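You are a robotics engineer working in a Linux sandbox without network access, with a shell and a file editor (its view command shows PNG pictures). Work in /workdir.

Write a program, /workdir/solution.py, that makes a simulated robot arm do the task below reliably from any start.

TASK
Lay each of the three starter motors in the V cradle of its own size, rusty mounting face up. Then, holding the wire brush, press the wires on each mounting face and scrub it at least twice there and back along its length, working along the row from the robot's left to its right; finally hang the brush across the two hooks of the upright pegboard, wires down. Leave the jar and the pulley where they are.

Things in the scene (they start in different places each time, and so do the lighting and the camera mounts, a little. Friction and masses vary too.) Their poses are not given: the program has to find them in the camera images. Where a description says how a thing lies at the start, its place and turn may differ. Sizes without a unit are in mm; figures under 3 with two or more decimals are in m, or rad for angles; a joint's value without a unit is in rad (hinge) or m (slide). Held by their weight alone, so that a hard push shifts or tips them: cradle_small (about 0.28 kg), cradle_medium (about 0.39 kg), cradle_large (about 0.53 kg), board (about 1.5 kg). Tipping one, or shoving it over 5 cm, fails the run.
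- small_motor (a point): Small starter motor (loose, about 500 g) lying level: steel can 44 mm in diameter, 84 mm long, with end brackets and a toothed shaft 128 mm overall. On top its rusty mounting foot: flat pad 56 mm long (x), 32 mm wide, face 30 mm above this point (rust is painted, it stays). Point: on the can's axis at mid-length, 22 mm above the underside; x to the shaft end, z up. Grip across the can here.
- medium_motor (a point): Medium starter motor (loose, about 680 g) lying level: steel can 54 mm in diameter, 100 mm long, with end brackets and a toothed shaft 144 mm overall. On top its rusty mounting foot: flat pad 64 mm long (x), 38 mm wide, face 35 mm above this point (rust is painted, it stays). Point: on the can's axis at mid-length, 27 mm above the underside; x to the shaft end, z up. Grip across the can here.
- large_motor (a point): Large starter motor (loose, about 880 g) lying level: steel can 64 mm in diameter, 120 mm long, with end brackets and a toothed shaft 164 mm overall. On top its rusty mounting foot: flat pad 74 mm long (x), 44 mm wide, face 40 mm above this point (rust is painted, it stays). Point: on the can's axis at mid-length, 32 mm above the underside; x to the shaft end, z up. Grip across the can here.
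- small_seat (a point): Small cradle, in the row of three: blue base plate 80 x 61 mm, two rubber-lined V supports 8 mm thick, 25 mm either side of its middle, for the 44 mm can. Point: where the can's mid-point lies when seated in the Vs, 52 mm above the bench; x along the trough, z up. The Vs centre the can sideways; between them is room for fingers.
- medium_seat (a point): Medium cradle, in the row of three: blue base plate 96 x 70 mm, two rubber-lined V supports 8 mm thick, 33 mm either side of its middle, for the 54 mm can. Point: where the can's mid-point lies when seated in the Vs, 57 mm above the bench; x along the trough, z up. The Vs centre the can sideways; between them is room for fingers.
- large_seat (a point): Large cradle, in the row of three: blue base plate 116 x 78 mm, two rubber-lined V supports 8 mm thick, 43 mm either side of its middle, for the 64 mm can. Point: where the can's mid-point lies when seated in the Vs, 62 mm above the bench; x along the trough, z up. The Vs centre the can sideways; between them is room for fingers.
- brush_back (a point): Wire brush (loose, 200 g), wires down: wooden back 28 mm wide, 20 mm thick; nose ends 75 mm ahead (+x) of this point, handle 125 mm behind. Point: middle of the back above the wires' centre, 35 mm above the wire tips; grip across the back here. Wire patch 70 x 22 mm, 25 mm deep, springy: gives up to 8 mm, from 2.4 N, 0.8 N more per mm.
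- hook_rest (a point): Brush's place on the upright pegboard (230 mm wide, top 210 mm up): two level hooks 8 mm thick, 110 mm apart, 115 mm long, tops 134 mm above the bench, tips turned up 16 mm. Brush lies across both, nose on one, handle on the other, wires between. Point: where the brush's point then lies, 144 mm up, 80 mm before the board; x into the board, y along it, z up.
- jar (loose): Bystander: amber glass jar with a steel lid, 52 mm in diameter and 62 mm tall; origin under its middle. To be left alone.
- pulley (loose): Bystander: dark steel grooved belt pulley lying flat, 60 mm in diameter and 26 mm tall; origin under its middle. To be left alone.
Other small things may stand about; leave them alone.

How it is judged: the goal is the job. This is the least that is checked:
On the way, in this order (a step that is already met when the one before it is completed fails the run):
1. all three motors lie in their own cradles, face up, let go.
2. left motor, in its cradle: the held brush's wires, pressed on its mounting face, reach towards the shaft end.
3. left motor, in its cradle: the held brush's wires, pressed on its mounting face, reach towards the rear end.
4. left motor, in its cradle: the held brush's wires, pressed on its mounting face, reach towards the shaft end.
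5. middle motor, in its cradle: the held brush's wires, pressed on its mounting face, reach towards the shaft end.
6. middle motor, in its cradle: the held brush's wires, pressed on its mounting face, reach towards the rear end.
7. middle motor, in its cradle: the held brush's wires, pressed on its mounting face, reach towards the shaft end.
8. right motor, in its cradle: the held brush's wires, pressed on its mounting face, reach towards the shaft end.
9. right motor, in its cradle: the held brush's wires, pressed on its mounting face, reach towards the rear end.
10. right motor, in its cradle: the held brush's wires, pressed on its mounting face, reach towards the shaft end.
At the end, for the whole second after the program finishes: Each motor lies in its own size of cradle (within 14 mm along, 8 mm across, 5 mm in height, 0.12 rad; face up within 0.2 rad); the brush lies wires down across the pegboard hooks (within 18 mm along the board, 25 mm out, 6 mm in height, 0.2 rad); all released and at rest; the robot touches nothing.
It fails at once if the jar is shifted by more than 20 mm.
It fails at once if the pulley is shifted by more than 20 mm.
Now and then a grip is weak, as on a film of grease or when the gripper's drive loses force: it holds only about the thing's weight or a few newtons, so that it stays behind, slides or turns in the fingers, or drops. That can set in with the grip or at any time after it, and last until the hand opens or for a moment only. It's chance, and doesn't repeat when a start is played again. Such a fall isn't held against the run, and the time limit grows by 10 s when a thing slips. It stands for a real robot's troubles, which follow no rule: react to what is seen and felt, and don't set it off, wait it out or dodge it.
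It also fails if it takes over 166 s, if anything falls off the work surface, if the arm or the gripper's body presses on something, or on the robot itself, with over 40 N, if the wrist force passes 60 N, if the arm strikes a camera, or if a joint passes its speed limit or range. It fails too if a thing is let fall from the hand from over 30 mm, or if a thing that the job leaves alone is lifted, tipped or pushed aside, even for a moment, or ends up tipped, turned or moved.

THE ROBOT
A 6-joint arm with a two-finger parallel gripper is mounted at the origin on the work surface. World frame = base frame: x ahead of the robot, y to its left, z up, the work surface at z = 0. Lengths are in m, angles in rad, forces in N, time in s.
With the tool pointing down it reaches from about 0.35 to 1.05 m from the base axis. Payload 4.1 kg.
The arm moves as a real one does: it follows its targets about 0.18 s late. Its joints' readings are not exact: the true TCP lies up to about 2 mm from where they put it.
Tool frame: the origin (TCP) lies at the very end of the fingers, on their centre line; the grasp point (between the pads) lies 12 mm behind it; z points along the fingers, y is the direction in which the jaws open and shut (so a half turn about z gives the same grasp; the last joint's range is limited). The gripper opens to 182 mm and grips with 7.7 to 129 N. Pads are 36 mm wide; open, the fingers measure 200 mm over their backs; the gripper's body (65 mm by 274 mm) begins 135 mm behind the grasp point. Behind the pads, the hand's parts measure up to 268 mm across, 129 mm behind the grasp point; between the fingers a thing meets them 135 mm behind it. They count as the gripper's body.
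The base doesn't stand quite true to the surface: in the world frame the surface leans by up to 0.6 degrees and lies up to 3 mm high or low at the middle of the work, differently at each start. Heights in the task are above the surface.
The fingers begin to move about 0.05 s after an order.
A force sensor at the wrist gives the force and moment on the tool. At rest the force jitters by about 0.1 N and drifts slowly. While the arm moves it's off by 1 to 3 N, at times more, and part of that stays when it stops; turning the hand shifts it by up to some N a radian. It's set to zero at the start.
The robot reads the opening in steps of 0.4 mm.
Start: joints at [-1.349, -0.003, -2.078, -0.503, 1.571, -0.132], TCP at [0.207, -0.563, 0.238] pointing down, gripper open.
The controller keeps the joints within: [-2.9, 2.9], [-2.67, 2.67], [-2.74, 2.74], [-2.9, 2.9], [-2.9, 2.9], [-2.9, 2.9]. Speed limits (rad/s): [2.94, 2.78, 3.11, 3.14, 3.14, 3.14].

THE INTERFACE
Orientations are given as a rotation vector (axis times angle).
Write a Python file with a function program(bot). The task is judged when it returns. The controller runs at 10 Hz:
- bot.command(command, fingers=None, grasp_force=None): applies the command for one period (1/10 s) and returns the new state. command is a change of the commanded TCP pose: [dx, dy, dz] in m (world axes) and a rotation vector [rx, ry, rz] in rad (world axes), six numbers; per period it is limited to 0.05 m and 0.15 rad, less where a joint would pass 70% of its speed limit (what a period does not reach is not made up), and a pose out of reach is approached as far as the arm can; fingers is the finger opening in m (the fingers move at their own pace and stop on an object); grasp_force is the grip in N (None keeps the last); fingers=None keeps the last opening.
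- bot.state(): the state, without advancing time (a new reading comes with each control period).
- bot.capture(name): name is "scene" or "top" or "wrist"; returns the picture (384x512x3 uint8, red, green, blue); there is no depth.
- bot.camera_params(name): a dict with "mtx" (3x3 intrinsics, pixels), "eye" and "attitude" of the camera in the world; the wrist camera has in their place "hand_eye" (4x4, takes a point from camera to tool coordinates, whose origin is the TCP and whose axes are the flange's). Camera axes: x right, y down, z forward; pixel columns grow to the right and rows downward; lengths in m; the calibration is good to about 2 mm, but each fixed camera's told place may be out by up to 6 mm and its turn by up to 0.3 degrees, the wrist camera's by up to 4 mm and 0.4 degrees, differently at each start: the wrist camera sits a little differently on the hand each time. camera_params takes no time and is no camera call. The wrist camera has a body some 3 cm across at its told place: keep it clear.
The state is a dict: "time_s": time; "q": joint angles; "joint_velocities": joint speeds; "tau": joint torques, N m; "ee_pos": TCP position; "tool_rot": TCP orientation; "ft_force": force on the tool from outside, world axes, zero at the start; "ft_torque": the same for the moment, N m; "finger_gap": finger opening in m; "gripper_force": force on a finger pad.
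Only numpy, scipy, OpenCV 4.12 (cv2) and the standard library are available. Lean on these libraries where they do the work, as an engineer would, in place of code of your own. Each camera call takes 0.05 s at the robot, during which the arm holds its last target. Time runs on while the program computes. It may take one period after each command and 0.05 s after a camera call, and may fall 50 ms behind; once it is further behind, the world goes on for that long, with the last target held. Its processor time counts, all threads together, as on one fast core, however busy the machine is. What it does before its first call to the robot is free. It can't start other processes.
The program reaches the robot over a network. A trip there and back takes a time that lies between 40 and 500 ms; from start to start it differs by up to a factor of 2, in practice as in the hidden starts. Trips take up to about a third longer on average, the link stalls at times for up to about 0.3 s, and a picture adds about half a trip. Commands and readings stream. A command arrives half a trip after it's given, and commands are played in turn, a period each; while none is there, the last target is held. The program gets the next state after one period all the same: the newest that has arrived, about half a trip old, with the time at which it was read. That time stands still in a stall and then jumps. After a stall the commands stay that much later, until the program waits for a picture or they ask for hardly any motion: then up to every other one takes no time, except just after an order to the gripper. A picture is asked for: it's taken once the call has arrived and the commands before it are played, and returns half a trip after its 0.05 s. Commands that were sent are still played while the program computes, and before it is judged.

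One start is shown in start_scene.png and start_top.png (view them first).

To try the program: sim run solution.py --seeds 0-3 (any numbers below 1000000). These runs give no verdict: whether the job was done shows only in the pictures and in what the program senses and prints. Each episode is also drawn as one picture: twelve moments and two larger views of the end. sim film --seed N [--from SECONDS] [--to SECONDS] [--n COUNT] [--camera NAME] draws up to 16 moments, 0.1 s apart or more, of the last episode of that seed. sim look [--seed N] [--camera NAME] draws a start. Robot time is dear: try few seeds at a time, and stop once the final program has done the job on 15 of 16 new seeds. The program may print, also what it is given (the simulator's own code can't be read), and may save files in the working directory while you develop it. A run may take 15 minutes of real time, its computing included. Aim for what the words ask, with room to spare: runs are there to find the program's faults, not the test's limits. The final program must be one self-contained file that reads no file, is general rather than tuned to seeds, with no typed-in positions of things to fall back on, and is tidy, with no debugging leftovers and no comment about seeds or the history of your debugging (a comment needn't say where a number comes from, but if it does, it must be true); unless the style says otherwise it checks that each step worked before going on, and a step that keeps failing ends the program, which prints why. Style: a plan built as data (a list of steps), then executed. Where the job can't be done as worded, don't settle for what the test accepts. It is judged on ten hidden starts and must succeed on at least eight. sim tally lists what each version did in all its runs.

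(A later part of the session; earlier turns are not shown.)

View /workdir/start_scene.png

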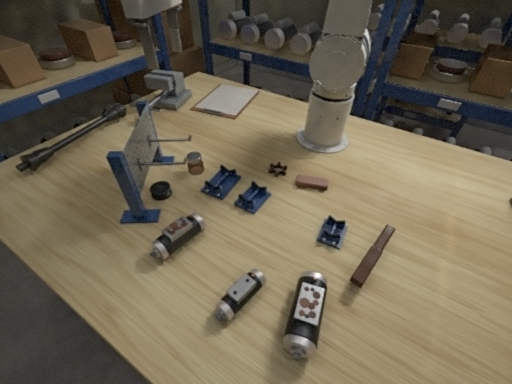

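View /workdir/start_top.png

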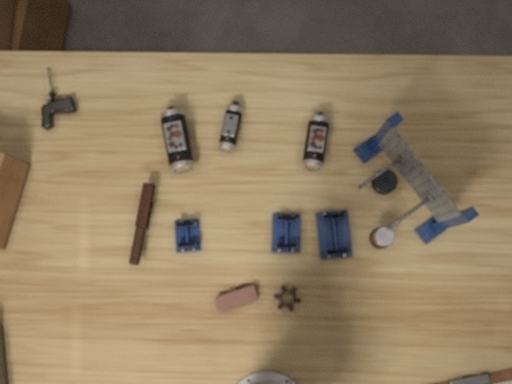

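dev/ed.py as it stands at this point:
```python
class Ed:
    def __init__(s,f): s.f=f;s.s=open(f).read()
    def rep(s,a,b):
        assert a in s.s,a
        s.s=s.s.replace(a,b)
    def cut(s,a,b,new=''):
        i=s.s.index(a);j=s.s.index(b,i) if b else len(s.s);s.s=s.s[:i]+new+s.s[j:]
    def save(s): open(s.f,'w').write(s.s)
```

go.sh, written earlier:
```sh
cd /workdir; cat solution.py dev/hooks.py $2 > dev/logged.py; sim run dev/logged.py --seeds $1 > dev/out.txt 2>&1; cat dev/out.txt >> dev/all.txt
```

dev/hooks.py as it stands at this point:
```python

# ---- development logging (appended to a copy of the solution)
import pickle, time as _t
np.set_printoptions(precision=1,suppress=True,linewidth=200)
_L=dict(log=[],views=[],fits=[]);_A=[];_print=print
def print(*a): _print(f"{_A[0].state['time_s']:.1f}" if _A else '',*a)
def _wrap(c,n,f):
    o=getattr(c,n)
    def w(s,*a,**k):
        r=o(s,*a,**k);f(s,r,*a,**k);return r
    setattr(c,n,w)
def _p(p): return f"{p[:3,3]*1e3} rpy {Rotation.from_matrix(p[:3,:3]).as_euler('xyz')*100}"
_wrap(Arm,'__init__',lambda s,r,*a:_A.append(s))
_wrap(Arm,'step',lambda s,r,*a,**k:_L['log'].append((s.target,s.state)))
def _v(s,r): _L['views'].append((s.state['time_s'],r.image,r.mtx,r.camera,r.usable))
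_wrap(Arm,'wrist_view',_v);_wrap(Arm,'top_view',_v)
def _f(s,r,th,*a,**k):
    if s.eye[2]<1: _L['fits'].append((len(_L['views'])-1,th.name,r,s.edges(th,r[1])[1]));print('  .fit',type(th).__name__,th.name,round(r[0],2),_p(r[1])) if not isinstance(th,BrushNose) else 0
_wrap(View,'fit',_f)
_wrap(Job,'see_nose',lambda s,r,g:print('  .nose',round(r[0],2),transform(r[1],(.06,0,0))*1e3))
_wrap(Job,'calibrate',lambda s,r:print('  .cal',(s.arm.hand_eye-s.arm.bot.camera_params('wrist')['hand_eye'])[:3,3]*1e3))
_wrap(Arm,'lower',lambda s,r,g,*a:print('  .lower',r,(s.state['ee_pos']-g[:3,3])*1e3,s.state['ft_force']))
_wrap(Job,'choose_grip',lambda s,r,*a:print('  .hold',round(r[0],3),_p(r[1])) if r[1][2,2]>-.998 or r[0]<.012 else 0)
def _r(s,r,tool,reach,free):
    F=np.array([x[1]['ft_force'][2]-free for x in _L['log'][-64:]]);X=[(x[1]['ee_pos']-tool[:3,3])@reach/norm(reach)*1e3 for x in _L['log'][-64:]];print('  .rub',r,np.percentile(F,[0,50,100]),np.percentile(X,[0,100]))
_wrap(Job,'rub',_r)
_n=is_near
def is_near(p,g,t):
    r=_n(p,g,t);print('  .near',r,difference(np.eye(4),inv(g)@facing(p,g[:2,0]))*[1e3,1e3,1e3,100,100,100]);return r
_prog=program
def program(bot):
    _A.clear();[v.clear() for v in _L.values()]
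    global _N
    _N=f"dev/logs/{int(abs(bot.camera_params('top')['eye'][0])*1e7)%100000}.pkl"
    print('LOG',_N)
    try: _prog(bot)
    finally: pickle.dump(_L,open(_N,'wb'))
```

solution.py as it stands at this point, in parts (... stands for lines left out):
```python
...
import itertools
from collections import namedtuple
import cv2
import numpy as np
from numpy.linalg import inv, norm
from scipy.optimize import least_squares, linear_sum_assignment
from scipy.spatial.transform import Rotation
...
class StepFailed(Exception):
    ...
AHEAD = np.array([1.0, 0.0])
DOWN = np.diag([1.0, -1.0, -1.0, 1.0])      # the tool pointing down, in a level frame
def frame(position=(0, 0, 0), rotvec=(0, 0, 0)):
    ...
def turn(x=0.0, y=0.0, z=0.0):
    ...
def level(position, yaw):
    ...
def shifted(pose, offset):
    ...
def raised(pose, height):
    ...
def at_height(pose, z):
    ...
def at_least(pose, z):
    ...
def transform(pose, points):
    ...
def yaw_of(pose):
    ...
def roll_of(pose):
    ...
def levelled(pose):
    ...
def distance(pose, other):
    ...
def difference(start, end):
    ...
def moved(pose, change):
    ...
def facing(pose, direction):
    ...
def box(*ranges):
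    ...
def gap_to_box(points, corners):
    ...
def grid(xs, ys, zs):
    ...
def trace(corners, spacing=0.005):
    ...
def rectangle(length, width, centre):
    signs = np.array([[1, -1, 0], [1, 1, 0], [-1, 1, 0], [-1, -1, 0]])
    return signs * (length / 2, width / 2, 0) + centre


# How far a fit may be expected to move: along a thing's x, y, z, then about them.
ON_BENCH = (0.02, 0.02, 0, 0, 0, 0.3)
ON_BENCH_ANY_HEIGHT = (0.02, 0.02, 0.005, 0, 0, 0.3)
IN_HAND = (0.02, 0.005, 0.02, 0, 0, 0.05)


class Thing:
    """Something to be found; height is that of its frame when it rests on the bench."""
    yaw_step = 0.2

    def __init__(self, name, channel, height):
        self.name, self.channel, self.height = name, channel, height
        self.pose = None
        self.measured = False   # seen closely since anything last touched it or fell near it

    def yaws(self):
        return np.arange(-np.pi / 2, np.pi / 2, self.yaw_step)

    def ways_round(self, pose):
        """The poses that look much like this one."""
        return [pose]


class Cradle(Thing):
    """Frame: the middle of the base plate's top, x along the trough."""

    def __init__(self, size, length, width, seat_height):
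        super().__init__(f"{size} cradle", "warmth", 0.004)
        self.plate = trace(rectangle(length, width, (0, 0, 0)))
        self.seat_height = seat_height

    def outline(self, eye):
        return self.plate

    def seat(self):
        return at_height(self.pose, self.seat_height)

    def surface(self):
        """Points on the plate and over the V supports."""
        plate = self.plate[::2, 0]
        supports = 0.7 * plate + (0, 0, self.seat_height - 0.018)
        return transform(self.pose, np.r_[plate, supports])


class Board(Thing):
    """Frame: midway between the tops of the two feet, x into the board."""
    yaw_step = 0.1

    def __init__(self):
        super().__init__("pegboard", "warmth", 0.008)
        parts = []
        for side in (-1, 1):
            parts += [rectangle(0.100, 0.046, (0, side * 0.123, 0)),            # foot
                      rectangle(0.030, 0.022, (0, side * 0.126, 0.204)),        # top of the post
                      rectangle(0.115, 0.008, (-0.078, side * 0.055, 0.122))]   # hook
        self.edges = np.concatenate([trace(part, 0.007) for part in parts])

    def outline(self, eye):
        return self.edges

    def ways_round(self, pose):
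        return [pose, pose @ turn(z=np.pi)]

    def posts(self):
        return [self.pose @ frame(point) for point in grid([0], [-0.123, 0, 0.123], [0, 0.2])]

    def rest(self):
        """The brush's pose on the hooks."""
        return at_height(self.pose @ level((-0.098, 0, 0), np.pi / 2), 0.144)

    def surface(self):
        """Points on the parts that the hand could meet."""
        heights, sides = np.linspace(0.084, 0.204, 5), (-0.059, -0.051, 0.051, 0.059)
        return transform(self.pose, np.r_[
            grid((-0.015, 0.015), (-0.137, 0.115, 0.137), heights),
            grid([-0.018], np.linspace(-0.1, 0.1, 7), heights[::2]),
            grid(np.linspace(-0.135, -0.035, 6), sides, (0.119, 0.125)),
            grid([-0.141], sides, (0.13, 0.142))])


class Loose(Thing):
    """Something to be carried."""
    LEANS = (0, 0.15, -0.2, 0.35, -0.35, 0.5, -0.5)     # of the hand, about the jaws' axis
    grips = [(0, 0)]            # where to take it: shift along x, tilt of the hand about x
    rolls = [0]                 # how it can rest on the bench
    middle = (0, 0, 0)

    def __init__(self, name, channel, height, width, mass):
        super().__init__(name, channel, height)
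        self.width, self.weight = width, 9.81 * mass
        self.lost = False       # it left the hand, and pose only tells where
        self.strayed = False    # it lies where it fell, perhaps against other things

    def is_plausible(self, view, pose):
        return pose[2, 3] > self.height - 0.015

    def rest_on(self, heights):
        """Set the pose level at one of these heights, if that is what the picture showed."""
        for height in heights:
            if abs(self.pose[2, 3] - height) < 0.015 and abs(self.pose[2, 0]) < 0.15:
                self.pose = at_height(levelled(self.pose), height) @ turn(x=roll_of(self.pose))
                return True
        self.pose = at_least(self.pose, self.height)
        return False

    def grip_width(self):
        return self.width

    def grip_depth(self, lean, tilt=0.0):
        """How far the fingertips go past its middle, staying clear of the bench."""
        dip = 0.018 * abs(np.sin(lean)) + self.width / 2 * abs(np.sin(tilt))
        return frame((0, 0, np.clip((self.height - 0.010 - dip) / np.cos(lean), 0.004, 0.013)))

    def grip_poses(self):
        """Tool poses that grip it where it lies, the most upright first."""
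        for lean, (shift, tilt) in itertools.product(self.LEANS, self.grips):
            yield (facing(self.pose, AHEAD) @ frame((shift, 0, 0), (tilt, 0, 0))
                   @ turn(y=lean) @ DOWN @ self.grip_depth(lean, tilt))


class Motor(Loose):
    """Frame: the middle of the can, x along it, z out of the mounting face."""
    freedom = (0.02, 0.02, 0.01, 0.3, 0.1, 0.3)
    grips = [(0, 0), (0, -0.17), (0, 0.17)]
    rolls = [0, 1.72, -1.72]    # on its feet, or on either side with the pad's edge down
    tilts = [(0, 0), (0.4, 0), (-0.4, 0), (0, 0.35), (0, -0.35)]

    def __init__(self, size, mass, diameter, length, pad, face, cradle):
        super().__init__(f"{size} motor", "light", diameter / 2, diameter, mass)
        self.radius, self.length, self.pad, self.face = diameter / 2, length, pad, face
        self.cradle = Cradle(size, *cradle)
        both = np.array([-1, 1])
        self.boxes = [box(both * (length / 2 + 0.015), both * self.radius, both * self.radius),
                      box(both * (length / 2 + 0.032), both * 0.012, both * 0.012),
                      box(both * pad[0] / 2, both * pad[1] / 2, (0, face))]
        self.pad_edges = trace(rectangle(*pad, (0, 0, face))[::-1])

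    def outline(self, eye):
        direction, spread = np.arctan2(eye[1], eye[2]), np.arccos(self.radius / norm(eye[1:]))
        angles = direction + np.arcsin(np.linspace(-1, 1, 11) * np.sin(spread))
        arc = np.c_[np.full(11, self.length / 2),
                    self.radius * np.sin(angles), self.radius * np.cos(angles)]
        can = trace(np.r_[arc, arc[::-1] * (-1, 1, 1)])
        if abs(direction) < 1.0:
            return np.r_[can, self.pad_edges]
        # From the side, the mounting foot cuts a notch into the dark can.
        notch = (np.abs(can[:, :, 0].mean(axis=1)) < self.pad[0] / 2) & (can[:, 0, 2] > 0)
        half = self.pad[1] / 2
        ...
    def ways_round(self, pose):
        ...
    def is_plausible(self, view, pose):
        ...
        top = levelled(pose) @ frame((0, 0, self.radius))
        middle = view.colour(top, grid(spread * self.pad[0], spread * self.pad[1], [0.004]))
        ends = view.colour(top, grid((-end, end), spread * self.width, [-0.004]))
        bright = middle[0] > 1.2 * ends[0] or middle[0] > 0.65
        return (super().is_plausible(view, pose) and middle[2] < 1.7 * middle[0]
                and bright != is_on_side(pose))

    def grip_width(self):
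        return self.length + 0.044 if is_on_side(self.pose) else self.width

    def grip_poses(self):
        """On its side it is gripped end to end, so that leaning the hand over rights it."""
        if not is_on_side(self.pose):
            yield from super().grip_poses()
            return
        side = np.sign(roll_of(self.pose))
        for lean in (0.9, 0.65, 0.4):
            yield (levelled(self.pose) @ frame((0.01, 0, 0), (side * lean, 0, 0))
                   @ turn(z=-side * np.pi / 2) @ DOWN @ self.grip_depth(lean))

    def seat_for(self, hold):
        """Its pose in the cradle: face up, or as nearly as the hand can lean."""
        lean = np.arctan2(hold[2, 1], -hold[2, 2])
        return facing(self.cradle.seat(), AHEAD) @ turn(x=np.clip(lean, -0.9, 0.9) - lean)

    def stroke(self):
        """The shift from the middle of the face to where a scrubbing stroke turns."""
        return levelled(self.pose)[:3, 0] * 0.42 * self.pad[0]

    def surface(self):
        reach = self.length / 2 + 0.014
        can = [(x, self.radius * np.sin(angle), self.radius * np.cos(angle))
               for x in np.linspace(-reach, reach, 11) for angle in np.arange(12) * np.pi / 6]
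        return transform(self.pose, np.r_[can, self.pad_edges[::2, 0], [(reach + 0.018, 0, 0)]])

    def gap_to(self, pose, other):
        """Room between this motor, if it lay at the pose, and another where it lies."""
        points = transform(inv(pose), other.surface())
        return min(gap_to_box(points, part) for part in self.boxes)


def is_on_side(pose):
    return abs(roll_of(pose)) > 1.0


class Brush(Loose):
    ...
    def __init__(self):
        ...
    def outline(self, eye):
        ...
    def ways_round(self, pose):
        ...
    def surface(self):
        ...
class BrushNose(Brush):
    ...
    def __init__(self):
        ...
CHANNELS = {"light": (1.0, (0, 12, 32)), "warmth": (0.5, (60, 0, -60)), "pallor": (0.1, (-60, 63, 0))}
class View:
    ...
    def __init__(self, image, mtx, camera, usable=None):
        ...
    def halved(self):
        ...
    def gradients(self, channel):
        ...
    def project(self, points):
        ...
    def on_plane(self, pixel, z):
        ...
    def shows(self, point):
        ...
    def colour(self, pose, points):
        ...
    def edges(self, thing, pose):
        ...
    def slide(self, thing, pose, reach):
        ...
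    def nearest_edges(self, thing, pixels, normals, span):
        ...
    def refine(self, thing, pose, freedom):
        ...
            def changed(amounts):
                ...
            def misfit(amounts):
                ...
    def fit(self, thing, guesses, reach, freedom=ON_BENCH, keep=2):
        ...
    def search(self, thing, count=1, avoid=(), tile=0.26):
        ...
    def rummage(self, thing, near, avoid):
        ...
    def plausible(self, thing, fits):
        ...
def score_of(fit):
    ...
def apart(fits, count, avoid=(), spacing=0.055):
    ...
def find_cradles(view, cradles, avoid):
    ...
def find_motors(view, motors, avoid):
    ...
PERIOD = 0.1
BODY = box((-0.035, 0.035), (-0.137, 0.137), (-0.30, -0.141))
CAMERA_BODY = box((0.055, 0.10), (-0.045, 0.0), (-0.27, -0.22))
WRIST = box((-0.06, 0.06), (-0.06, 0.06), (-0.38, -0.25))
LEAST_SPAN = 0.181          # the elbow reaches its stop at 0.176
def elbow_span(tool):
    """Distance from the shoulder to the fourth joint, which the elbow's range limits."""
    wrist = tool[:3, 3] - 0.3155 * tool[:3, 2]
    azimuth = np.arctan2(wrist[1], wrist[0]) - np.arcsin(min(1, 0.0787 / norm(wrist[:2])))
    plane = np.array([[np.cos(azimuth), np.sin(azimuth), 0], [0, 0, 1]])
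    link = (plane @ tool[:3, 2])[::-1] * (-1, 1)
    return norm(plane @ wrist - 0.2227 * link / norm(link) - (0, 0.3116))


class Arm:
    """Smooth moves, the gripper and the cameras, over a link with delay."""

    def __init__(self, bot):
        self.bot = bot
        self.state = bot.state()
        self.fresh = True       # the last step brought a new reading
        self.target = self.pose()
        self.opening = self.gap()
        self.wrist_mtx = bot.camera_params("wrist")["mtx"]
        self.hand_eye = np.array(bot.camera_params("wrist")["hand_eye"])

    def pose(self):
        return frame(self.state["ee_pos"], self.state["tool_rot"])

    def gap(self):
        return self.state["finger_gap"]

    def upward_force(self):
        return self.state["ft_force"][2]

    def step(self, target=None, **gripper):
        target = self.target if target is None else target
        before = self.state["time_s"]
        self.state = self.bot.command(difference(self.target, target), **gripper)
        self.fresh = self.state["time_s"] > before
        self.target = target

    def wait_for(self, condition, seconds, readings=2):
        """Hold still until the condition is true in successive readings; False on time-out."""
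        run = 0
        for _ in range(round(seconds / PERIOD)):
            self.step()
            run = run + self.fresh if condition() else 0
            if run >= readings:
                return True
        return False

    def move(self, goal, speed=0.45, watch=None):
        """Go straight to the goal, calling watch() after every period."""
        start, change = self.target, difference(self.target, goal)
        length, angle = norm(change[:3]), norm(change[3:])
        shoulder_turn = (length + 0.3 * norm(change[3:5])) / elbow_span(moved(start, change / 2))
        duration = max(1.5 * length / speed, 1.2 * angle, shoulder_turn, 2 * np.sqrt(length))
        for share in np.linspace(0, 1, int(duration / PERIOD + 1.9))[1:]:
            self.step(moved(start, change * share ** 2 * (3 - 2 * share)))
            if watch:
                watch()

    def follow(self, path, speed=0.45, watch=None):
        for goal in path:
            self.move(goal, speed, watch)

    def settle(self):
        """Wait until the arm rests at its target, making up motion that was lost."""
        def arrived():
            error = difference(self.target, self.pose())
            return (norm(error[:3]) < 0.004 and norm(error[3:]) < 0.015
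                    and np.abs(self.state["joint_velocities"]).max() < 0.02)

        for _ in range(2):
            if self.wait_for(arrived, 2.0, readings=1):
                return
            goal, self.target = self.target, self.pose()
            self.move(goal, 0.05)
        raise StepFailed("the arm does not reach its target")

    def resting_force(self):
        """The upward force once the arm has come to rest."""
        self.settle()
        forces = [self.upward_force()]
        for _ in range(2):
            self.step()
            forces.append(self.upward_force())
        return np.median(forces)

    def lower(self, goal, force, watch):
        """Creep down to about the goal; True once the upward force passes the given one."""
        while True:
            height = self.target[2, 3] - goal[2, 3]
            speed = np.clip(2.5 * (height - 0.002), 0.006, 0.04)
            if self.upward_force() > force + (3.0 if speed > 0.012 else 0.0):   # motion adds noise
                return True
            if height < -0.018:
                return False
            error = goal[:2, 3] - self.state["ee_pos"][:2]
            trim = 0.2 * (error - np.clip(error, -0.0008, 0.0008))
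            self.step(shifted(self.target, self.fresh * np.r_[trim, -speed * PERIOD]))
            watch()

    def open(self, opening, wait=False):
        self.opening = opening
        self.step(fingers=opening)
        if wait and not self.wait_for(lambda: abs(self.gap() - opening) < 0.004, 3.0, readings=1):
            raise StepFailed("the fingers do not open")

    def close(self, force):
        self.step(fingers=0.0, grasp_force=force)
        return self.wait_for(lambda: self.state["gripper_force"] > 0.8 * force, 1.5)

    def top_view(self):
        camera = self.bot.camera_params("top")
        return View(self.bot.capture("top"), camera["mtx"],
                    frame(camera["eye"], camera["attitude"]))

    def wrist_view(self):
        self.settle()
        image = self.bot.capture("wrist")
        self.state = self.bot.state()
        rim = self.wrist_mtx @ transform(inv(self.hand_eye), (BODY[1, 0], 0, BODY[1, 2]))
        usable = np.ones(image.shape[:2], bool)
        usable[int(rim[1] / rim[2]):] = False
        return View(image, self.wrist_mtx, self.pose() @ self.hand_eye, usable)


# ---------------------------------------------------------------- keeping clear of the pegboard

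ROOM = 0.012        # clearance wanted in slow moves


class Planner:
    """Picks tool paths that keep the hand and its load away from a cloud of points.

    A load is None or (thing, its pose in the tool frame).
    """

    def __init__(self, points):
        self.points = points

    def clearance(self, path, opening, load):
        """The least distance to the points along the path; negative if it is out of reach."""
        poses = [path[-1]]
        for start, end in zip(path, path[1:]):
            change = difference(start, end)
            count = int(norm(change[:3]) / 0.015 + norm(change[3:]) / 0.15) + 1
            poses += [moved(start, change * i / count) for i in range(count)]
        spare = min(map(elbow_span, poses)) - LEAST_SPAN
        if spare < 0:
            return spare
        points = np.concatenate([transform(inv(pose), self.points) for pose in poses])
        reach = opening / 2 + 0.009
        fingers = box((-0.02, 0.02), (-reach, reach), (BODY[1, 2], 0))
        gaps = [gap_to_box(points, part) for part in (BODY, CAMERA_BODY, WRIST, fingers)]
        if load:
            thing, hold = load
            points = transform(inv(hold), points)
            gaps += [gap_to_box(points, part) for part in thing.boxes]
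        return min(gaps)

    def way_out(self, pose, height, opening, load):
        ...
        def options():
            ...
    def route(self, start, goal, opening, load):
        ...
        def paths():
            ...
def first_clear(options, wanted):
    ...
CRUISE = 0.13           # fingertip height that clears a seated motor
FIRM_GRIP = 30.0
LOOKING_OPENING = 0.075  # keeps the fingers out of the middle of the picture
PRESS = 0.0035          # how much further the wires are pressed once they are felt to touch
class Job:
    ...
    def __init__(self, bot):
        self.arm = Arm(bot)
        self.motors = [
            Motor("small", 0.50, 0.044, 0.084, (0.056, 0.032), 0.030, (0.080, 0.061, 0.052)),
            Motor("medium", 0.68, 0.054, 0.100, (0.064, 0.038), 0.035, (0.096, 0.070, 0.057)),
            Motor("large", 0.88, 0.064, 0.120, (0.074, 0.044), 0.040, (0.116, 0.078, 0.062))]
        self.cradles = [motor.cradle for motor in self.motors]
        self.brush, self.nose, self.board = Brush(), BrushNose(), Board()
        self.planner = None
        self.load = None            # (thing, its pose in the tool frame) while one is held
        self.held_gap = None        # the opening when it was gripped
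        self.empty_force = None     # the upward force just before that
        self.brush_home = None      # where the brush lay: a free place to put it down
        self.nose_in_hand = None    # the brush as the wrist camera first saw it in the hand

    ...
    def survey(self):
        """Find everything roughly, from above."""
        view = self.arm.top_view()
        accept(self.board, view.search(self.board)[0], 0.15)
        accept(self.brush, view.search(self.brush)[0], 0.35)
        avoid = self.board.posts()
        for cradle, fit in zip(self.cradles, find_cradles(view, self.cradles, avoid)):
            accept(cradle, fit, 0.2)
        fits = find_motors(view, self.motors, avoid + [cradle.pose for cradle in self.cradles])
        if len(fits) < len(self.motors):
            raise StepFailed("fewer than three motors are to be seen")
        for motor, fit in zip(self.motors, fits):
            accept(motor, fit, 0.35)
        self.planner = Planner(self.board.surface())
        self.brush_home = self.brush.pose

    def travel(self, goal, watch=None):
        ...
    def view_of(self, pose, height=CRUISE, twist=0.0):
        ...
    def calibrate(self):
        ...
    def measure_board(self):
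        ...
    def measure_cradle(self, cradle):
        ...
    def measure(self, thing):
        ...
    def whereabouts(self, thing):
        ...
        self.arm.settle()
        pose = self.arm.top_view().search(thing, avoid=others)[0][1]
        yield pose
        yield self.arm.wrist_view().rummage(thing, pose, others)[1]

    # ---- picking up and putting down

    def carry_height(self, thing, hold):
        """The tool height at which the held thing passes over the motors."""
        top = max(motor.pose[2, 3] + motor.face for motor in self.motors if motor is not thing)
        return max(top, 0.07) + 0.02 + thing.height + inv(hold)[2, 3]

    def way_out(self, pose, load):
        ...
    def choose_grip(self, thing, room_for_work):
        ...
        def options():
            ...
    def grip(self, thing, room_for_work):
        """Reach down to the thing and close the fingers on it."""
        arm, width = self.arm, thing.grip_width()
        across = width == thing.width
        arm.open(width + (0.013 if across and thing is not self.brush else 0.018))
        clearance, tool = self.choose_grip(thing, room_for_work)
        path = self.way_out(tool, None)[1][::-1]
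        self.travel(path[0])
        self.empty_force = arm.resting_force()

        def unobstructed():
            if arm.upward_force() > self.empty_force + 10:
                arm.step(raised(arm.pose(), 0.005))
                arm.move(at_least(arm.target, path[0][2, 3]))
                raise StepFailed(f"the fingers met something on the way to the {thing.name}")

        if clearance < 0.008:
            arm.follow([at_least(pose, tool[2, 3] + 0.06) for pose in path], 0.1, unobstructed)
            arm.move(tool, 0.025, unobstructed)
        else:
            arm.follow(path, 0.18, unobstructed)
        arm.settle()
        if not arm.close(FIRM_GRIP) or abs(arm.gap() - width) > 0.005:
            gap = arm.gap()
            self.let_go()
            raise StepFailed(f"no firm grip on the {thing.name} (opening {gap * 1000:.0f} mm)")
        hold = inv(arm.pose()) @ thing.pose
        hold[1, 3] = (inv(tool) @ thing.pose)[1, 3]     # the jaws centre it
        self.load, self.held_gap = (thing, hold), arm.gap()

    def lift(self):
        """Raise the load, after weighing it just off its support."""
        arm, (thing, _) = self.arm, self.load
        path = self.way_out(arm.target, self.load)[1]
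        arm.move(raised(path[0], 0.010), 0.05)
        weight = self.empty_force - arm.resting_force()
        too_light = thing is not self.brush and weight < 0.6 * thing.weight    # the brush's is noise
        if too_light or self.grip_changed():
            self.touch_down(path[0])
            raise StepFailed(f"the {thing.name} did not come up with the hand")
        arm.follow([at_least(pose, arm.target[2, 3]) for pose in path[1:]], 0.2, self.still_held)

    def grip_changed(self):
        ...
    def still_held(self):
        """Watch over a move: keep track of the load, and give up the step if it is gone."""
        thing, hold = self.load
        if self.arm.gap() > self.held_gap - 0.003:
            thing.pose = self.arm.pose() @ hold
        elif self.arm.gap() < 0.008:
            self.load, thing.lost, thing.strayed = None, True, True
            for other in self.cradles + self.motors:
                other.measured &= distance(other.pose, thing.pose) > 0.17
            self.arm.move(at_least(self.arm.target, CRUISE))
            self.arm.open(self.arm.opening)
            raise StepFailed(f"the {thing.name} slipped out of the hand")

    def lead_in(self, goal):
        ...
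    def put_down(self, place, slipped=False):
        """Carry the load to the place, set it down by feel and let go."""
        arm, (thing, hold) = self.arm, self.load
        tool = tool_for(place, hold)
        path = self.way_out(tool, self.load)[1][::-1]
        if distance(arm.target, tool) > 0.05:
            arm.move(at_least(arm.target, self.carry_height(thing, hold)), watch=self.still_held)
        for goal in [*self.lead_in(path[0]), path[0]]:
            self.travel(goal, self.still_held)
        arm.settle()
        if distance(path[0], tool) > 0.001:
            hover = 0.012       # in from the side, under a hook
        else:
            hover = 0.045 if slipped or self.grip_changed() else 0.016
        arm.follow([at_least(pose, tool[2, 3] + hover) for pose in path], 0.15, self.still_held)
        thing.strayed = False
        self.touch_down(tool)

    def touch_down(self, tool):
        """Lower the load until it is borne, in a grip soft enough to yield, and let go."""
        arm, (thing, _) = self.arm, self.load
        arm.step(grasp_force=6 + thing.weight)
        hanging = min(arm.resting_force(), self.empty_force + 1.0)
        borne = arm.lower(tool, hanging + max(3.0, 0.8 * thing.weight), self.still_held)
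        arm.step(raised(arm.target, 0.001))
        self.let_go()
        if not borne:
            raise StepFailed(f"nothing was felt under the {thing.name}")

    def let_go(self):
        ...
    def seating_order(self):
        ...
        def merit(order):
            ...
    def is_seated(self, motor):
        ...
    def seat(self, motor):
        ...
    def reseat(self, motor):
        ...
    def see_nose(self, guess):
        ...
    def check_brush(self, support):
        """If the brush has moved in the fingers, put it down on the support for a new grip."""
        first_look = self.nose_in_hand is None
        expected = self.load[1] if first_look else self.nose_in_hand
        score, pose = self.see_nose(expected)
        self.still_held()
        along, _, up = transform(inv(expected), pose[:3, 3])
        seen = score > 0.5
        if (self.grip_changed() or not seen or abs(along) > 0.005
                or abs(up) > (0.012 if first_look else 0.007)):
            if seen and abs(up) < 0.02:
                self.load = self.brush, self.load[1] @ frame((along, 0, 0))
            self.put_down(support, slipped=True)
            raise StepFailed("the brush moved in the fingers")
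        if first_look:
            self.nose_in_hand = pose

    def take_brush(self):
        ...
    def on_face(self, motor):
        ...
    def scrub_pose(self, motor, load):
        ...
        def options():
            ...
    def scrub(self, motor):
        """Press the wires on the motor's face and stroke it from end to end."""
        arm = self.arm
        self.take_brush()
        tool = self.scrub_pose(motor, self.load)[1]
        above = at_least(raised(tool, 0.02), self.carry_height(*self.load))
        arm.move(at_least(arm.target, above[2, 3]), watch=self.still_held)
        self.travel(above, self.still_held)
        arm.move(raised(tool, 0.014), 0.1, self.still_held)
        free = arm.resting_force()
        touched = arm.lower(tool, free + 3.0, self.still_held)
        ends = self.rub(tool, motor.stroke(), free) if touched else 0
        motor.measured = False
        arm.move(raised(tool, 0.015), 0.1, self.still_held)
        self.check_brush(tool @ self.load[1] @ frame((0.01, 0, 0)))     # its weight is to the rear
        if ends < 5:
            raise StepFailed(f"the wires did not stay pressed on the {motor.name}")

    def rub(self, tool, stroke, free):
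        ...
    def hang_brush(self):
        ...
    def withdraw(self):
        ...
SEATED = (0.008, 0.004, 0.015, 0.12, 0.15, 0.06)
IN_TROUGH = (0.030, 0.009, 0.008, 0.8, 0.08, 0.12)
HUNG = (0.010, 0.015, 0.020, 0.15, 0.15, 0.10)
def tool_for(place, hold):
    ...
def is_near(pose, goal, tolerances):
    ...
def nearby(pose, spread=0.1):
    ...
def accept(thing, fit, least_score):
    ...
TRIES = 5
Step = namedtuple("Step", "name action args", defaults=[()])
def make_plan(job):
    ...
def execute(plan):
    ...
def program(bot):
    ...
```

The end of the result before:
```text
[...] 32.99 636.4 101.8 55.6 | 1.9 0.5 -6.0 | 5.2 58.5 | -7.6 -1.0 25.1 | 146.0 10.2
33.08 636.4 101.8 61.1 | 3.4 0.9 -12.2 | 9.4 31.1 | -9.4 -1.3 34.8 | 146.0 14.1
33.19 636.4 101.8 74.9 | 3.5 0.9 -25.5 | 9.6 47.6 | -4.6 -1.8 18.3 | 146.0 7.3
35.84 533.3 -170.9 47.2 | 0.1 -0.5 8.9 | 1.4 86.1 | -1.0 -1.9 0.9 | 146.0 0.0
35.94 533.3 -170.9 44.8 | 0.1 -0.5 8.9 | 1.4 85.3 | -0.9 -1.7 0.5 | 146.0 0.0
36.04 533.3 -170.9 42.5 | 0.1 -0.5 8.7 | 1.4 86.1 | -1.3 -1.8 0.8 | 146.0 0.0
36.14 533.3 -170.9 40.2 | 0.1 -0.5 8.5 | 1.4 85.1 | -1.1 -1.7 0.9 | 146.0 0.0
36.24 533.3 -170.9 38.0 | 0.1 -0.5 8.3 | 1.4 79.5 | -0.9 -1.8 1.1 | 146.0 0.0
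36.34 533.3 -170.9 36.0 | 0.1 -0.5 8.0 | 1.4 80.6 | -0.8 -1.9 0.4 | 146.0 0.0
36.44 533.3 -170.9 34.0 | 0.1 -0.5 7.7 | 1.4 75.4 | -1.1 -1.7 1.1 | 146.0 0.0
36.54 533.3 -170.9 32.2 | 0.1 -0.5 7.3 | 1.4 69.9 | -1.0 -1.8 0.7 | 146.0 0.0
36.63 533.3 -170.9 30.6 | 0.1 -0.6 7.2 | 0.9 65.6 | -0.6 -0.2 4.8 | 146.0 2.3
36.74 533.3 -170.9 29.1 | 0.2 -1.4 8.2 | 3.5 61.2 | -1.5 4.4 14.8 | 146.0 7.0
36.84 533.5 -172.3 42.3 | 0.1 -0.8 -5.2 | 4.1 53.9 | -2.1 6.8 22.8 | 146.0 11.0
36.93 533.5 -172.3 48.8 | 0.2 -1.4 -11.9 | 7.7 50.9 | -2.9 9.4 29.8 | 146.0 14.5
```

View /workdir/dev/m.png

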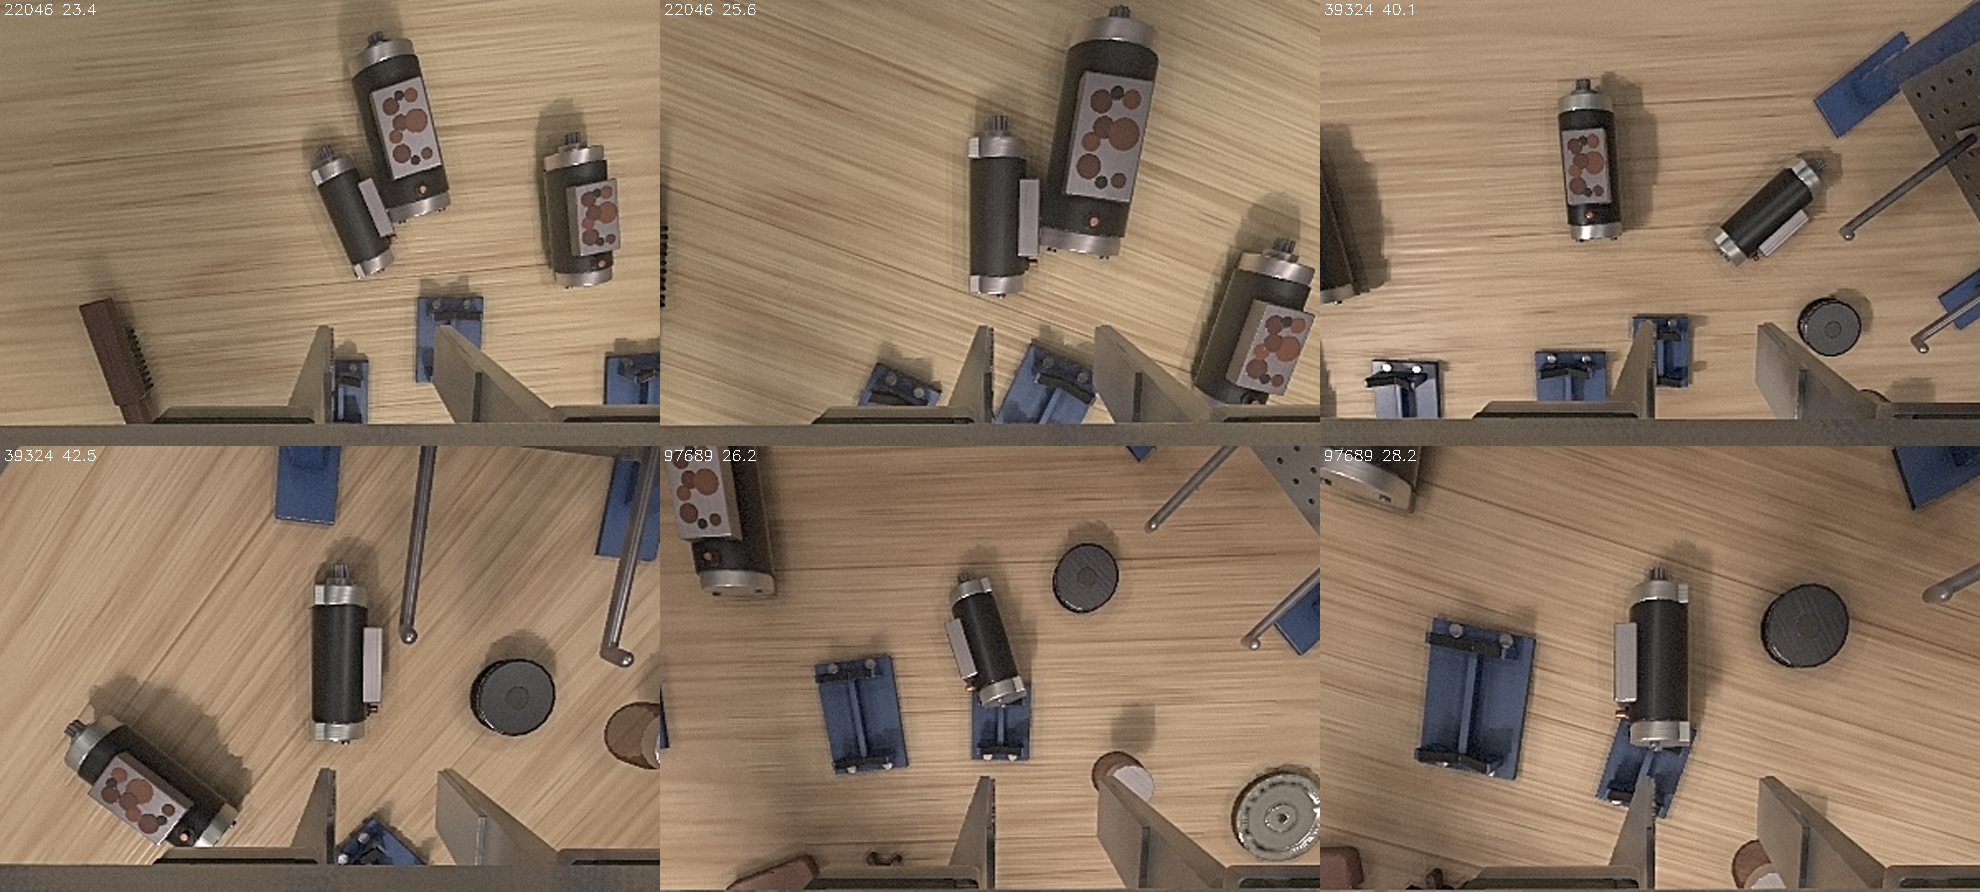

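```bash
cd /workdir/dev; python3 - <<'E'
from ed import Ed
e=Ed('../solution.py')
e.rep('''    def grip_width(self):
        return self.width

''','')
e.rep('"""Tool poses that grip it where it lies, the most upright first."""','"""Tool poses that grip it where it lies, best first, each with the width gripped."""')
e.rep("self.grip_depth(lean, tilt))\n","self.grip_depth(lean, tilt)), self.width\n")
e.cut('    def grip_width','    def stroke(','''    def grip_poses(self):
        """On its side it is best gripped end to end, so that leaning the hand over rights it."""
        if not is_on_side(self.pose):
            return super().grip_poses()
        roll = roll_of(self.pose)
        side = np.sign(roll)

        def by_ends(lean):
            return (self.pose @ frame((0.01, 0, 0), (side * lean - roll, 0, 0))
                    @ turn(z=-side * np.pi / 2) @ DOWN @ self.grip_depth(lean)), self.length + 0.044

        def across(lean):
            return (self.pose @ frame((0, 0, 0.004), (-side * np.pi / 2, 0, 0))
                    @ turn(y=lean) @ DOWN @ self.grip_depth(lean)), self.radius + self.face

        return [*map(by_ends, (0.8, 0.6, 0.35, 0.1)), *map(across, self.LEANS),
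                *map(by_ends, (-0.3, -0.6))]

    def place_for(self, hold):
        """Where it goes in this grip: into its cradle, as nearly face up as the hand can lean.

        If that is not near enough, it goes back to where it started, to be gripped anew.
        """
        lean = np.arctan2(hold[2, 1], -hold[2, 2])
        roll = np.clip(lean, -0.9, 0.9) - lean
        if abs(roll) > 0.75 or abs(hold[1, 2]) > 0.7:
            return facing(self.home, AHEAD) @ turn(x=np.sign(roll) * self.rolls[1])
        return facing(self.cradle.seat(), AHEAD) @ turn(x=roll)

''')
e.rep("1.72, -1.72","1.65, -1.65")
e.rep("        self.lost = False ","        self.home = None        # where it lay at the start: a free place to put it down\n        self.lost = False ")
e.cut("        self.brush_home = None","        self.nose_in_hand")
e.rep("        self.brush_home = self.brush.pose\n","        for thing in [*self.motors, self.brush]:\n            thing.home = thing.pose\n")
e.rep("self.brush_home","brush.home")
e.rep("seat_for","place_for")
e.rep('''a cloud of points.

    A load is None or (thing, its pose in the tool frame).
    """''','a cloud of points."""')
e.rep("ROOM = 0.012        # clearance wanted in slow moves\n","ROOM = 0.012        # clearance wanted in slow moves\n\n# A held thing, its pose in the tool frame, and the opening that frees it.\nLoad = namedtuple(\"Load\", \"thing hold opening\")\n")
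e.rep('''            thing, hold = load
            points = transform(inv(hold), points)
            gaps += [gap_to_box(points, part) for part in thing.boxes]''','''            points = transform(inv(load.hold), points)
            gaps += [gap_to_box(points, part) for part in load.thing.boxes]''')
e.rep("self.load = None            # (thing, its pose in the tool frame) while one is held","self.load = None            # a Load while something is held")
e.cut('    def carry_height','        path = self.way_out(tool, None)','''    def carry_height(self, load):
        """The tool height at which the load passes over the motors."""
        top = max(motor.pose[2, 3] + motor.face for motor in self.motors if motor is not load.thing)
        return max(top, 0.07) + 0.02 + load.thing.height + load.hold[2, 3]

    def way_out(self, pose, load):
        height = max(self.carry_height(load) if load else CRUISE, pose[2, 3] + 0.07)
        return self.planner.way_out(pose, height, load.opening if load else self.arm.opening, load)

    def choose_grip(self, thing, room_for_work):
        """The first grip with room both here and where it goes: clearance, (tool, width, load)."""
        neighbours = Planner(np.concatenate(
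            [other.surface() for other in [*self.motors, *self.cradles, self.brush]
             if distance(other.pose, thing.pose) > 0.015]))

        def options():
            for tool, width in thing.grip_poses():
                hold = inv(tool) @ thing.pose
                across_can = thing is not self.brush and width == thing.width
                load = Load(thing, hold, width + (0.013 if across_can else 0.018))
                room = min(self.way_out(tool, load)[0], room_for_work(load))
                if thing.strayed:       # its neighbours may be brushed past, unlike the pegboard
                    room = min(room, 0.006 + neighbours.clearance([tool], load.opening, None))
                yield room, (tool, width, load)

        return first_clear(options(), ROOM)

    def grip(self, thing, room_for_work):
        """Reach down to the thing and close the fingers on it."""
        arm = self.arm
        clearance, (tool, width, load) = self.choose_grip(thing, room_for_work)
        if clearance < 0.001:
            raise StepFailed(f"there is no room to handle the {thing.name}")
        arm.open(load.opening)
''')
e.rep("        hold[1, 3] = (inv(tool) @ thing.pose)[1, 3]     # the jaws centre it\n        self.load, self.held_gap = (thing, hold), arm.gap()","        hold[1, 3] = load.hold[1, 3]        # the jaws centre it\n        self.load, self.held_gap = load._replace(hold=hold), arm.gap()")
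e.rep("arm.move(tool, 0.025,","arm.move(tool, 0.022,")
e.rep("arm, (thing, _) = self.arm, self.load","arm, thing = self.arm, self.load.thing")
e.rep("arm, (thing, hold) = self.arm, self.load","arm, (thing, hold, _) = self.arm, self.load")
e.rep("thing, hold = self.load\n","thing, hold, _ = self.load\n")
e.rep("self.carry_height(thing, hold)","self.carry_height(self.load)");e.rep("self.carry_height(*self.load)","self.carry_height(self.load)")
e.rep("self.load = self.brush, self.load[1] @ frame((along, 0, 0))","self.load = self.load._replace(hold=self.load.hold @ frame((along, 0, 0)))")
e.rep("load[1]","load.hold");e.rep("load[0]","load.thing")
e.rep("TRIES = 5","TRIES = 7")
e.rep("        thing.strayed = False\n","        thing.strayed = abs(roll_of(place)) > 0.1\n")
e.rep("# it lies where it fell, perhaps against other things","# it fell and is not yet put right: mind its neighbours")
e.save()
e=Ed('hooks.py');e.rep("_p(r[1])) if r[1][2,2]>-.998","r[1][1],_p(r[1][0])) if r[1][0][2,2]>-.998");e.save()
E
cat > flt.py <<'E'
import re
for l in open('/workdir/dev/out.txt'):
    m=re.search(r'\.fit \w+ \D+ ([\d.]+) ',l)
    if (m and (float(m[1])<.6 or 'Cradle' in l)) or re.search('near True|: done|lower True|rub 6',l): continue
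    print(l,end='')
E
bash go.sh 4-6 dev/inj.py; python3 flt.py
```

```text
seed 4: ran (147.69 s, 2.44 s of it while the program computed)
  peaks (forces smoothed over 0.04 s; joint_speed as a share of its limit): {'wrist_N': 15.87, 'joint_speed': 0.51}
  printed:
     LOG dev/logs/22046.pkl
    9.1   .cal [ 0.3 -0.7 -0. ]
    14.1   .fit Motor small motor 0.89 [621.8 268.6  17.6] rpy [-0.2  0.2 22.3]
    19.7 INJECT [630.3 131.4 110.2] rpy [314.1  -0.2  -5.8]
    20.8 seat the small motor: try 1 failed: the small motor slipped out of the hand
    22.3   .fit Motor small motor 0.64 [627.  102.9  20.7] rpy [60.7 -1.  60.3]
    22.3   .fit Motor small motor 0.92 [627.1 102.6  19.9] rpy [166.9  -0.7  60.2]
    22.3   .fit Motor small motor 0.71 [624.6 106.1  23. ] rpy [-169.2   -0.6   59.9]
    24.7   .fit Motor small motor 0.86 [626.2 102.8  21.2] rpy [167.6   1.   60.9]
    26.6   .hold 0.006 0.128 [632.7 110.9  19.2] rpy [314.2  80.  -96.2]
    46.5   .fit Motor small motor 0.6 [437.4 125.7  55.1] rpy [  4.3   1.1 -12.8]
    50.2   .fit Motor medium motor 0.91 [ 607.4 -124.2   22.6] rpy [-0.1 -1.   9.4]
    63.2   .fit Motor medium motor 0.81 [489.2   5.2  57.1] rpy [ 4.3 -0.7 -8.2]
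    67.5   .fit Motor large motor 0.88 [698.1  46.1  27.8] rpy [ 0.1 -0.4 19.6]
    80.2   .fit Motor large motor 0.83 [ 394.9 -209.8   62.3] rpy [-3.9  0.  -1.4]
    84.6   .fit Brush brush 0.9 [495.6 353.2  29.4] rpy [-0.   0.9 14.7]
    90.6   .nose 0.97 [59.2 -0.5 -8.3]
    94.4 INJECT [446.9 124.4 105.4] rpy [-314.1   -0.2  -12.8]
    94.6   .rub 0 [-1.5 -0.   6.1] [-1.4 30.2]
    95.9   .nose 0.97 [58.9  0.8 -4.3]
    95.9 scrub the small motor: try 1 failed: the wires did not stay pressed on the small motor
    107.1   .nose 0.97 [58.9  0.8 -4.5]
    119.3   .nose 0.95 [59.   1.  -3.1]
    131.1   .nose 0.95 [59.2  0.7 -6.4]
    139.7   .fit Brush brush 0.83 [ 520.3 -282.2  137.9] rpy [-0.1 -0.1 63.7]
    141.6   .fit Motor large motor 0.83 [ 394.8 -209.5   62. ] rpy [-3.2  0.5 -0.8]
    143.5   .fit Motor medium motor 0.78 [489.7   5.6  57.1] rpy [ 4.1 -0.8 -7.6]
    145.0   .fit Motor small motor 0.67 [437.3 126.1  53.6] rpy [ 4.8  0.2 -9.6]
    146.3 The job is done.
seed 5: stopped at 166.01 s: out of time (166.01 s, 3.9 s of it while the program computed)
  peaks (forces smoothed over 0.04 s; joint_speed as a share of its limit): {'wrist_N': 19.29, 'joint_speed': 0.49}
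  printed:
     LOG dev/logs/39324.pkl
    10.1   .cal [-2.  -2.4  0. ]
    16.3   .fit Motor small motor 0.84 [688.3  57.6  16.4] rpy [ 0.6 -0.1 -7.1]
    21.6 INJECT [634.1 -67.9 110.3] rpy [-314.1   -0.2   -7.3]
    22.7 seat the small motor: try 1 failed: the small motor slipped out of the hand
    24.1   .fit Motor small motor 0.68 [ 608.5 -166.8   16.4] rpy [ 43.6  -0.5 -41.2]
    24.1   .fit Motor small motor 0.89 [ 608.1 -166.6   19.4] rpy [164.5   1.9 -40.5]
    24.1   .fit Motor small motor 0.85 [ 609.3 -165.    17.5] rpy [-204.6   -1.1  -40.8]
    24.1   .fit Motor small motor 0.76 [ 607.2 -165.6   26.5] rpy [159.7   7.1 -45. ]
    26.2   .fit Motor small motor 0.83 [ 607.8 -166.9   19.7] rpy [166.2   4.4 -39.2]
    27.6   .hold 0.021 0.128 [ 616.3 -172.6   15.3] rpy [-314.2  -30.  -196.3]
    43.0   .fit Motor small motor 0.83 [689.   56.6  22.9] rpy [167.1  -6.8  -6.5]
    43.0 seat the small motor: try 2 failed: the small motor does not lie true in its cradle
    46.2   .fit Motor small motor 0.81 [688.5  56.8  22.8] rpy [166.9  -1.   -5.7]
    46.2   .hold 0.017 0.128 [698.6  58.5  18.7] rpy [ 314.2   60.  -162.7]
    64.6   .fit Motor small motor 0.76 [478.1 -81.2  44.5] rpy [23.9  0.4 -7.2]
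    64.6   .near False [ -3.7   0.8  -7.5 -23.9  -0.4  -0.2]
    64.6   .near False [ 4.5  0.  -7.5 23.9  0.4 -0.1]
    64.6 seat the small motor: try 3 failed: the small motor does not lie true in its cradle
    65.6   .fit Motor small motor 0.75 [478.5 -81.3  44.9] rpy [24.2  0.3 -7.4]
    65.6   .near False [ 4.9 -0.  -7.1 24.2  0.2 -0.3]
    65.6   .near False [ 5.   0.  -7.1 24.2  0.3 -0. ]
    65.6   .hold 0.035 0.044 [478.7 -78.5  40.3] rpy [-290.     0.    -7.4]
    76.5   .fit Motor small motor 0.73 [473.7 -81.2  44.9] rpy [-1.5  0.  -8.1]
    78.0   .fit Motor medium motor 0.82 [670.2 -23.8  20.3] rpy [ 1.2 -0.6 -0.7]
    90.3   .fit Motor medium motor 0.71 [434.3 208.4  53.9] rpy [ -3.8   0.2 -12.7]
    94.0   .fit Motor large motor 0.78 [630.1 268.6  29.2] rpy [0.7 0.6 7.6]
    107.8   .fit Motor large motor 0.75 [425.8  23.2  58.9] rpy [-0.6  0.4 -9.6]
    110.0   .fit Brush brush 0.97 [458.  333.1  32.7] rpy [-0.   1.6  3.4]
    115.5   .nose 0.97 [57.2 -0.8 -6.5]
    119.4 INJECT [439.9 207.7 111.6] rpy [-314.1   -0.3  -12.7]
    119.6   .rub 0 [-1.7 -0.1  5.2] [-0.7 10.3]
    120.7   .nose 0.88 [ 44.8  -0.9 -11.4]
    127.0 scrub the medium motor: try 1 failed: the brush moved in the fingers
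    128.4   .fit Brush brush 0.8 [443.5 207.1 122.1] rpy [  0.1   0.7 -12.9]
    133.5   .nose 0.94 [58.  -0.7 -6.2]
    144.7   .nose 0.94 [58.  -0.7 -6.4]
    156.7   .nose 0.95 [58.1 -0.7 -6.8]
seed 6: stopped at 56.89 s: the force at the wrist passed 60 N (56.89 s, 3.62 s of it while the program computed)
  peaks (forces smoothed over 0.04 s; joint_speed as a share of its limit): {'wrist_N': 71.39, 'joint_speed': 0.47}
  printed:
     LOG dev/logs/97689.pkl
    9.6   .cal [ 1.5 -1.5  0. ]
    15.9   .fit Motor small motor 0.87 [ 678.5 -140.5   22.1] rpy [ -0.1  -0.4 -15.7]
    22.2 INJECT [ 472.7 -183.1  111.4] rpy [314.   -0.3  -3.3]
    23.4 seat the small motor: try 1 failed: the small motor slipped out of the hand
    25.0   .fit Motor small motor 0.75 [ 498.2 -186.7   33.8] rpy [161.4  29.4 -27.6]
    25.0   .fit Motor small motor 0.73 [ 498.4 -186.4   34.3] rpy [-213.4   29.5  -27.6]
    25.0   .fit Motor small motor 0.64 [ 493.7 -187.6   87.5] rpy [133.2  30.7 -27.2]
    27.2   .fit Motor small motor 0.76 [ 498.3 -186.7   38.5] rpy [163.9  30.5 -27.7]
    27.2   .near False [ -48.6    2.7  -13.5 -165.4   -3.3  -43.6]
    27.2   .near False [ -53.     5.3  -13.5 -165.5   -1.6  -45.2]
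    27.2   .near False [ -53.     5.3  -13.5 -165.5   -1.6  -45.2]
    28.7   .hold 0.006 0.128 [ 504.8 -187.5   25.7] rpy [ 283.5    9.5 -187.8]
    49.6   .near False [ -3.8  -8.    1.2 -67.4  -1.3   1.9]
    49.6   .near False [ 2.5  0.   1.2 67.4  0.6 -0.2]
    49.6 seat the small motor: try 2 failed: the small motor does not lie true in its cradle
    52.1   .fit Motor small motor 0.68 [ 451.3 -186.7   61.2] rpy [-42.2   2.2  -1.8]
    52.1   .fit Motor small motor 0.71 [ 451.9 -181.8   55.2] rpy [201.7  -0.6  -0.6]
    52.1   .fit Motor small motor 0.73 [ 451.8 -181.2   54.3] rpy [-165.8    0.    -1. ]
    54.3   .near False [  2.6 -12.6   9.2 -41.7   0.5  -1.4]
    54.3   .near False [  4.8  -6.1   9.2 -41.7   0.4  -0.8]
    54.3   .near False [  4.8  -6.1   9.2 -41.7   0.4  -0.8]
    54.3   .hold 0.061 0.044 [ 451.3 -191.6   41. ] rpy [272.4   0.   -1.8]
seed 4 drawn, picture: /workdir/pics/film_23_4.png
seed 5 drawn, picture: /workdir/pics/film_23_5.png
seed 6 drawn, picture: /workdir/pics/film_23_6.png
3 run
```

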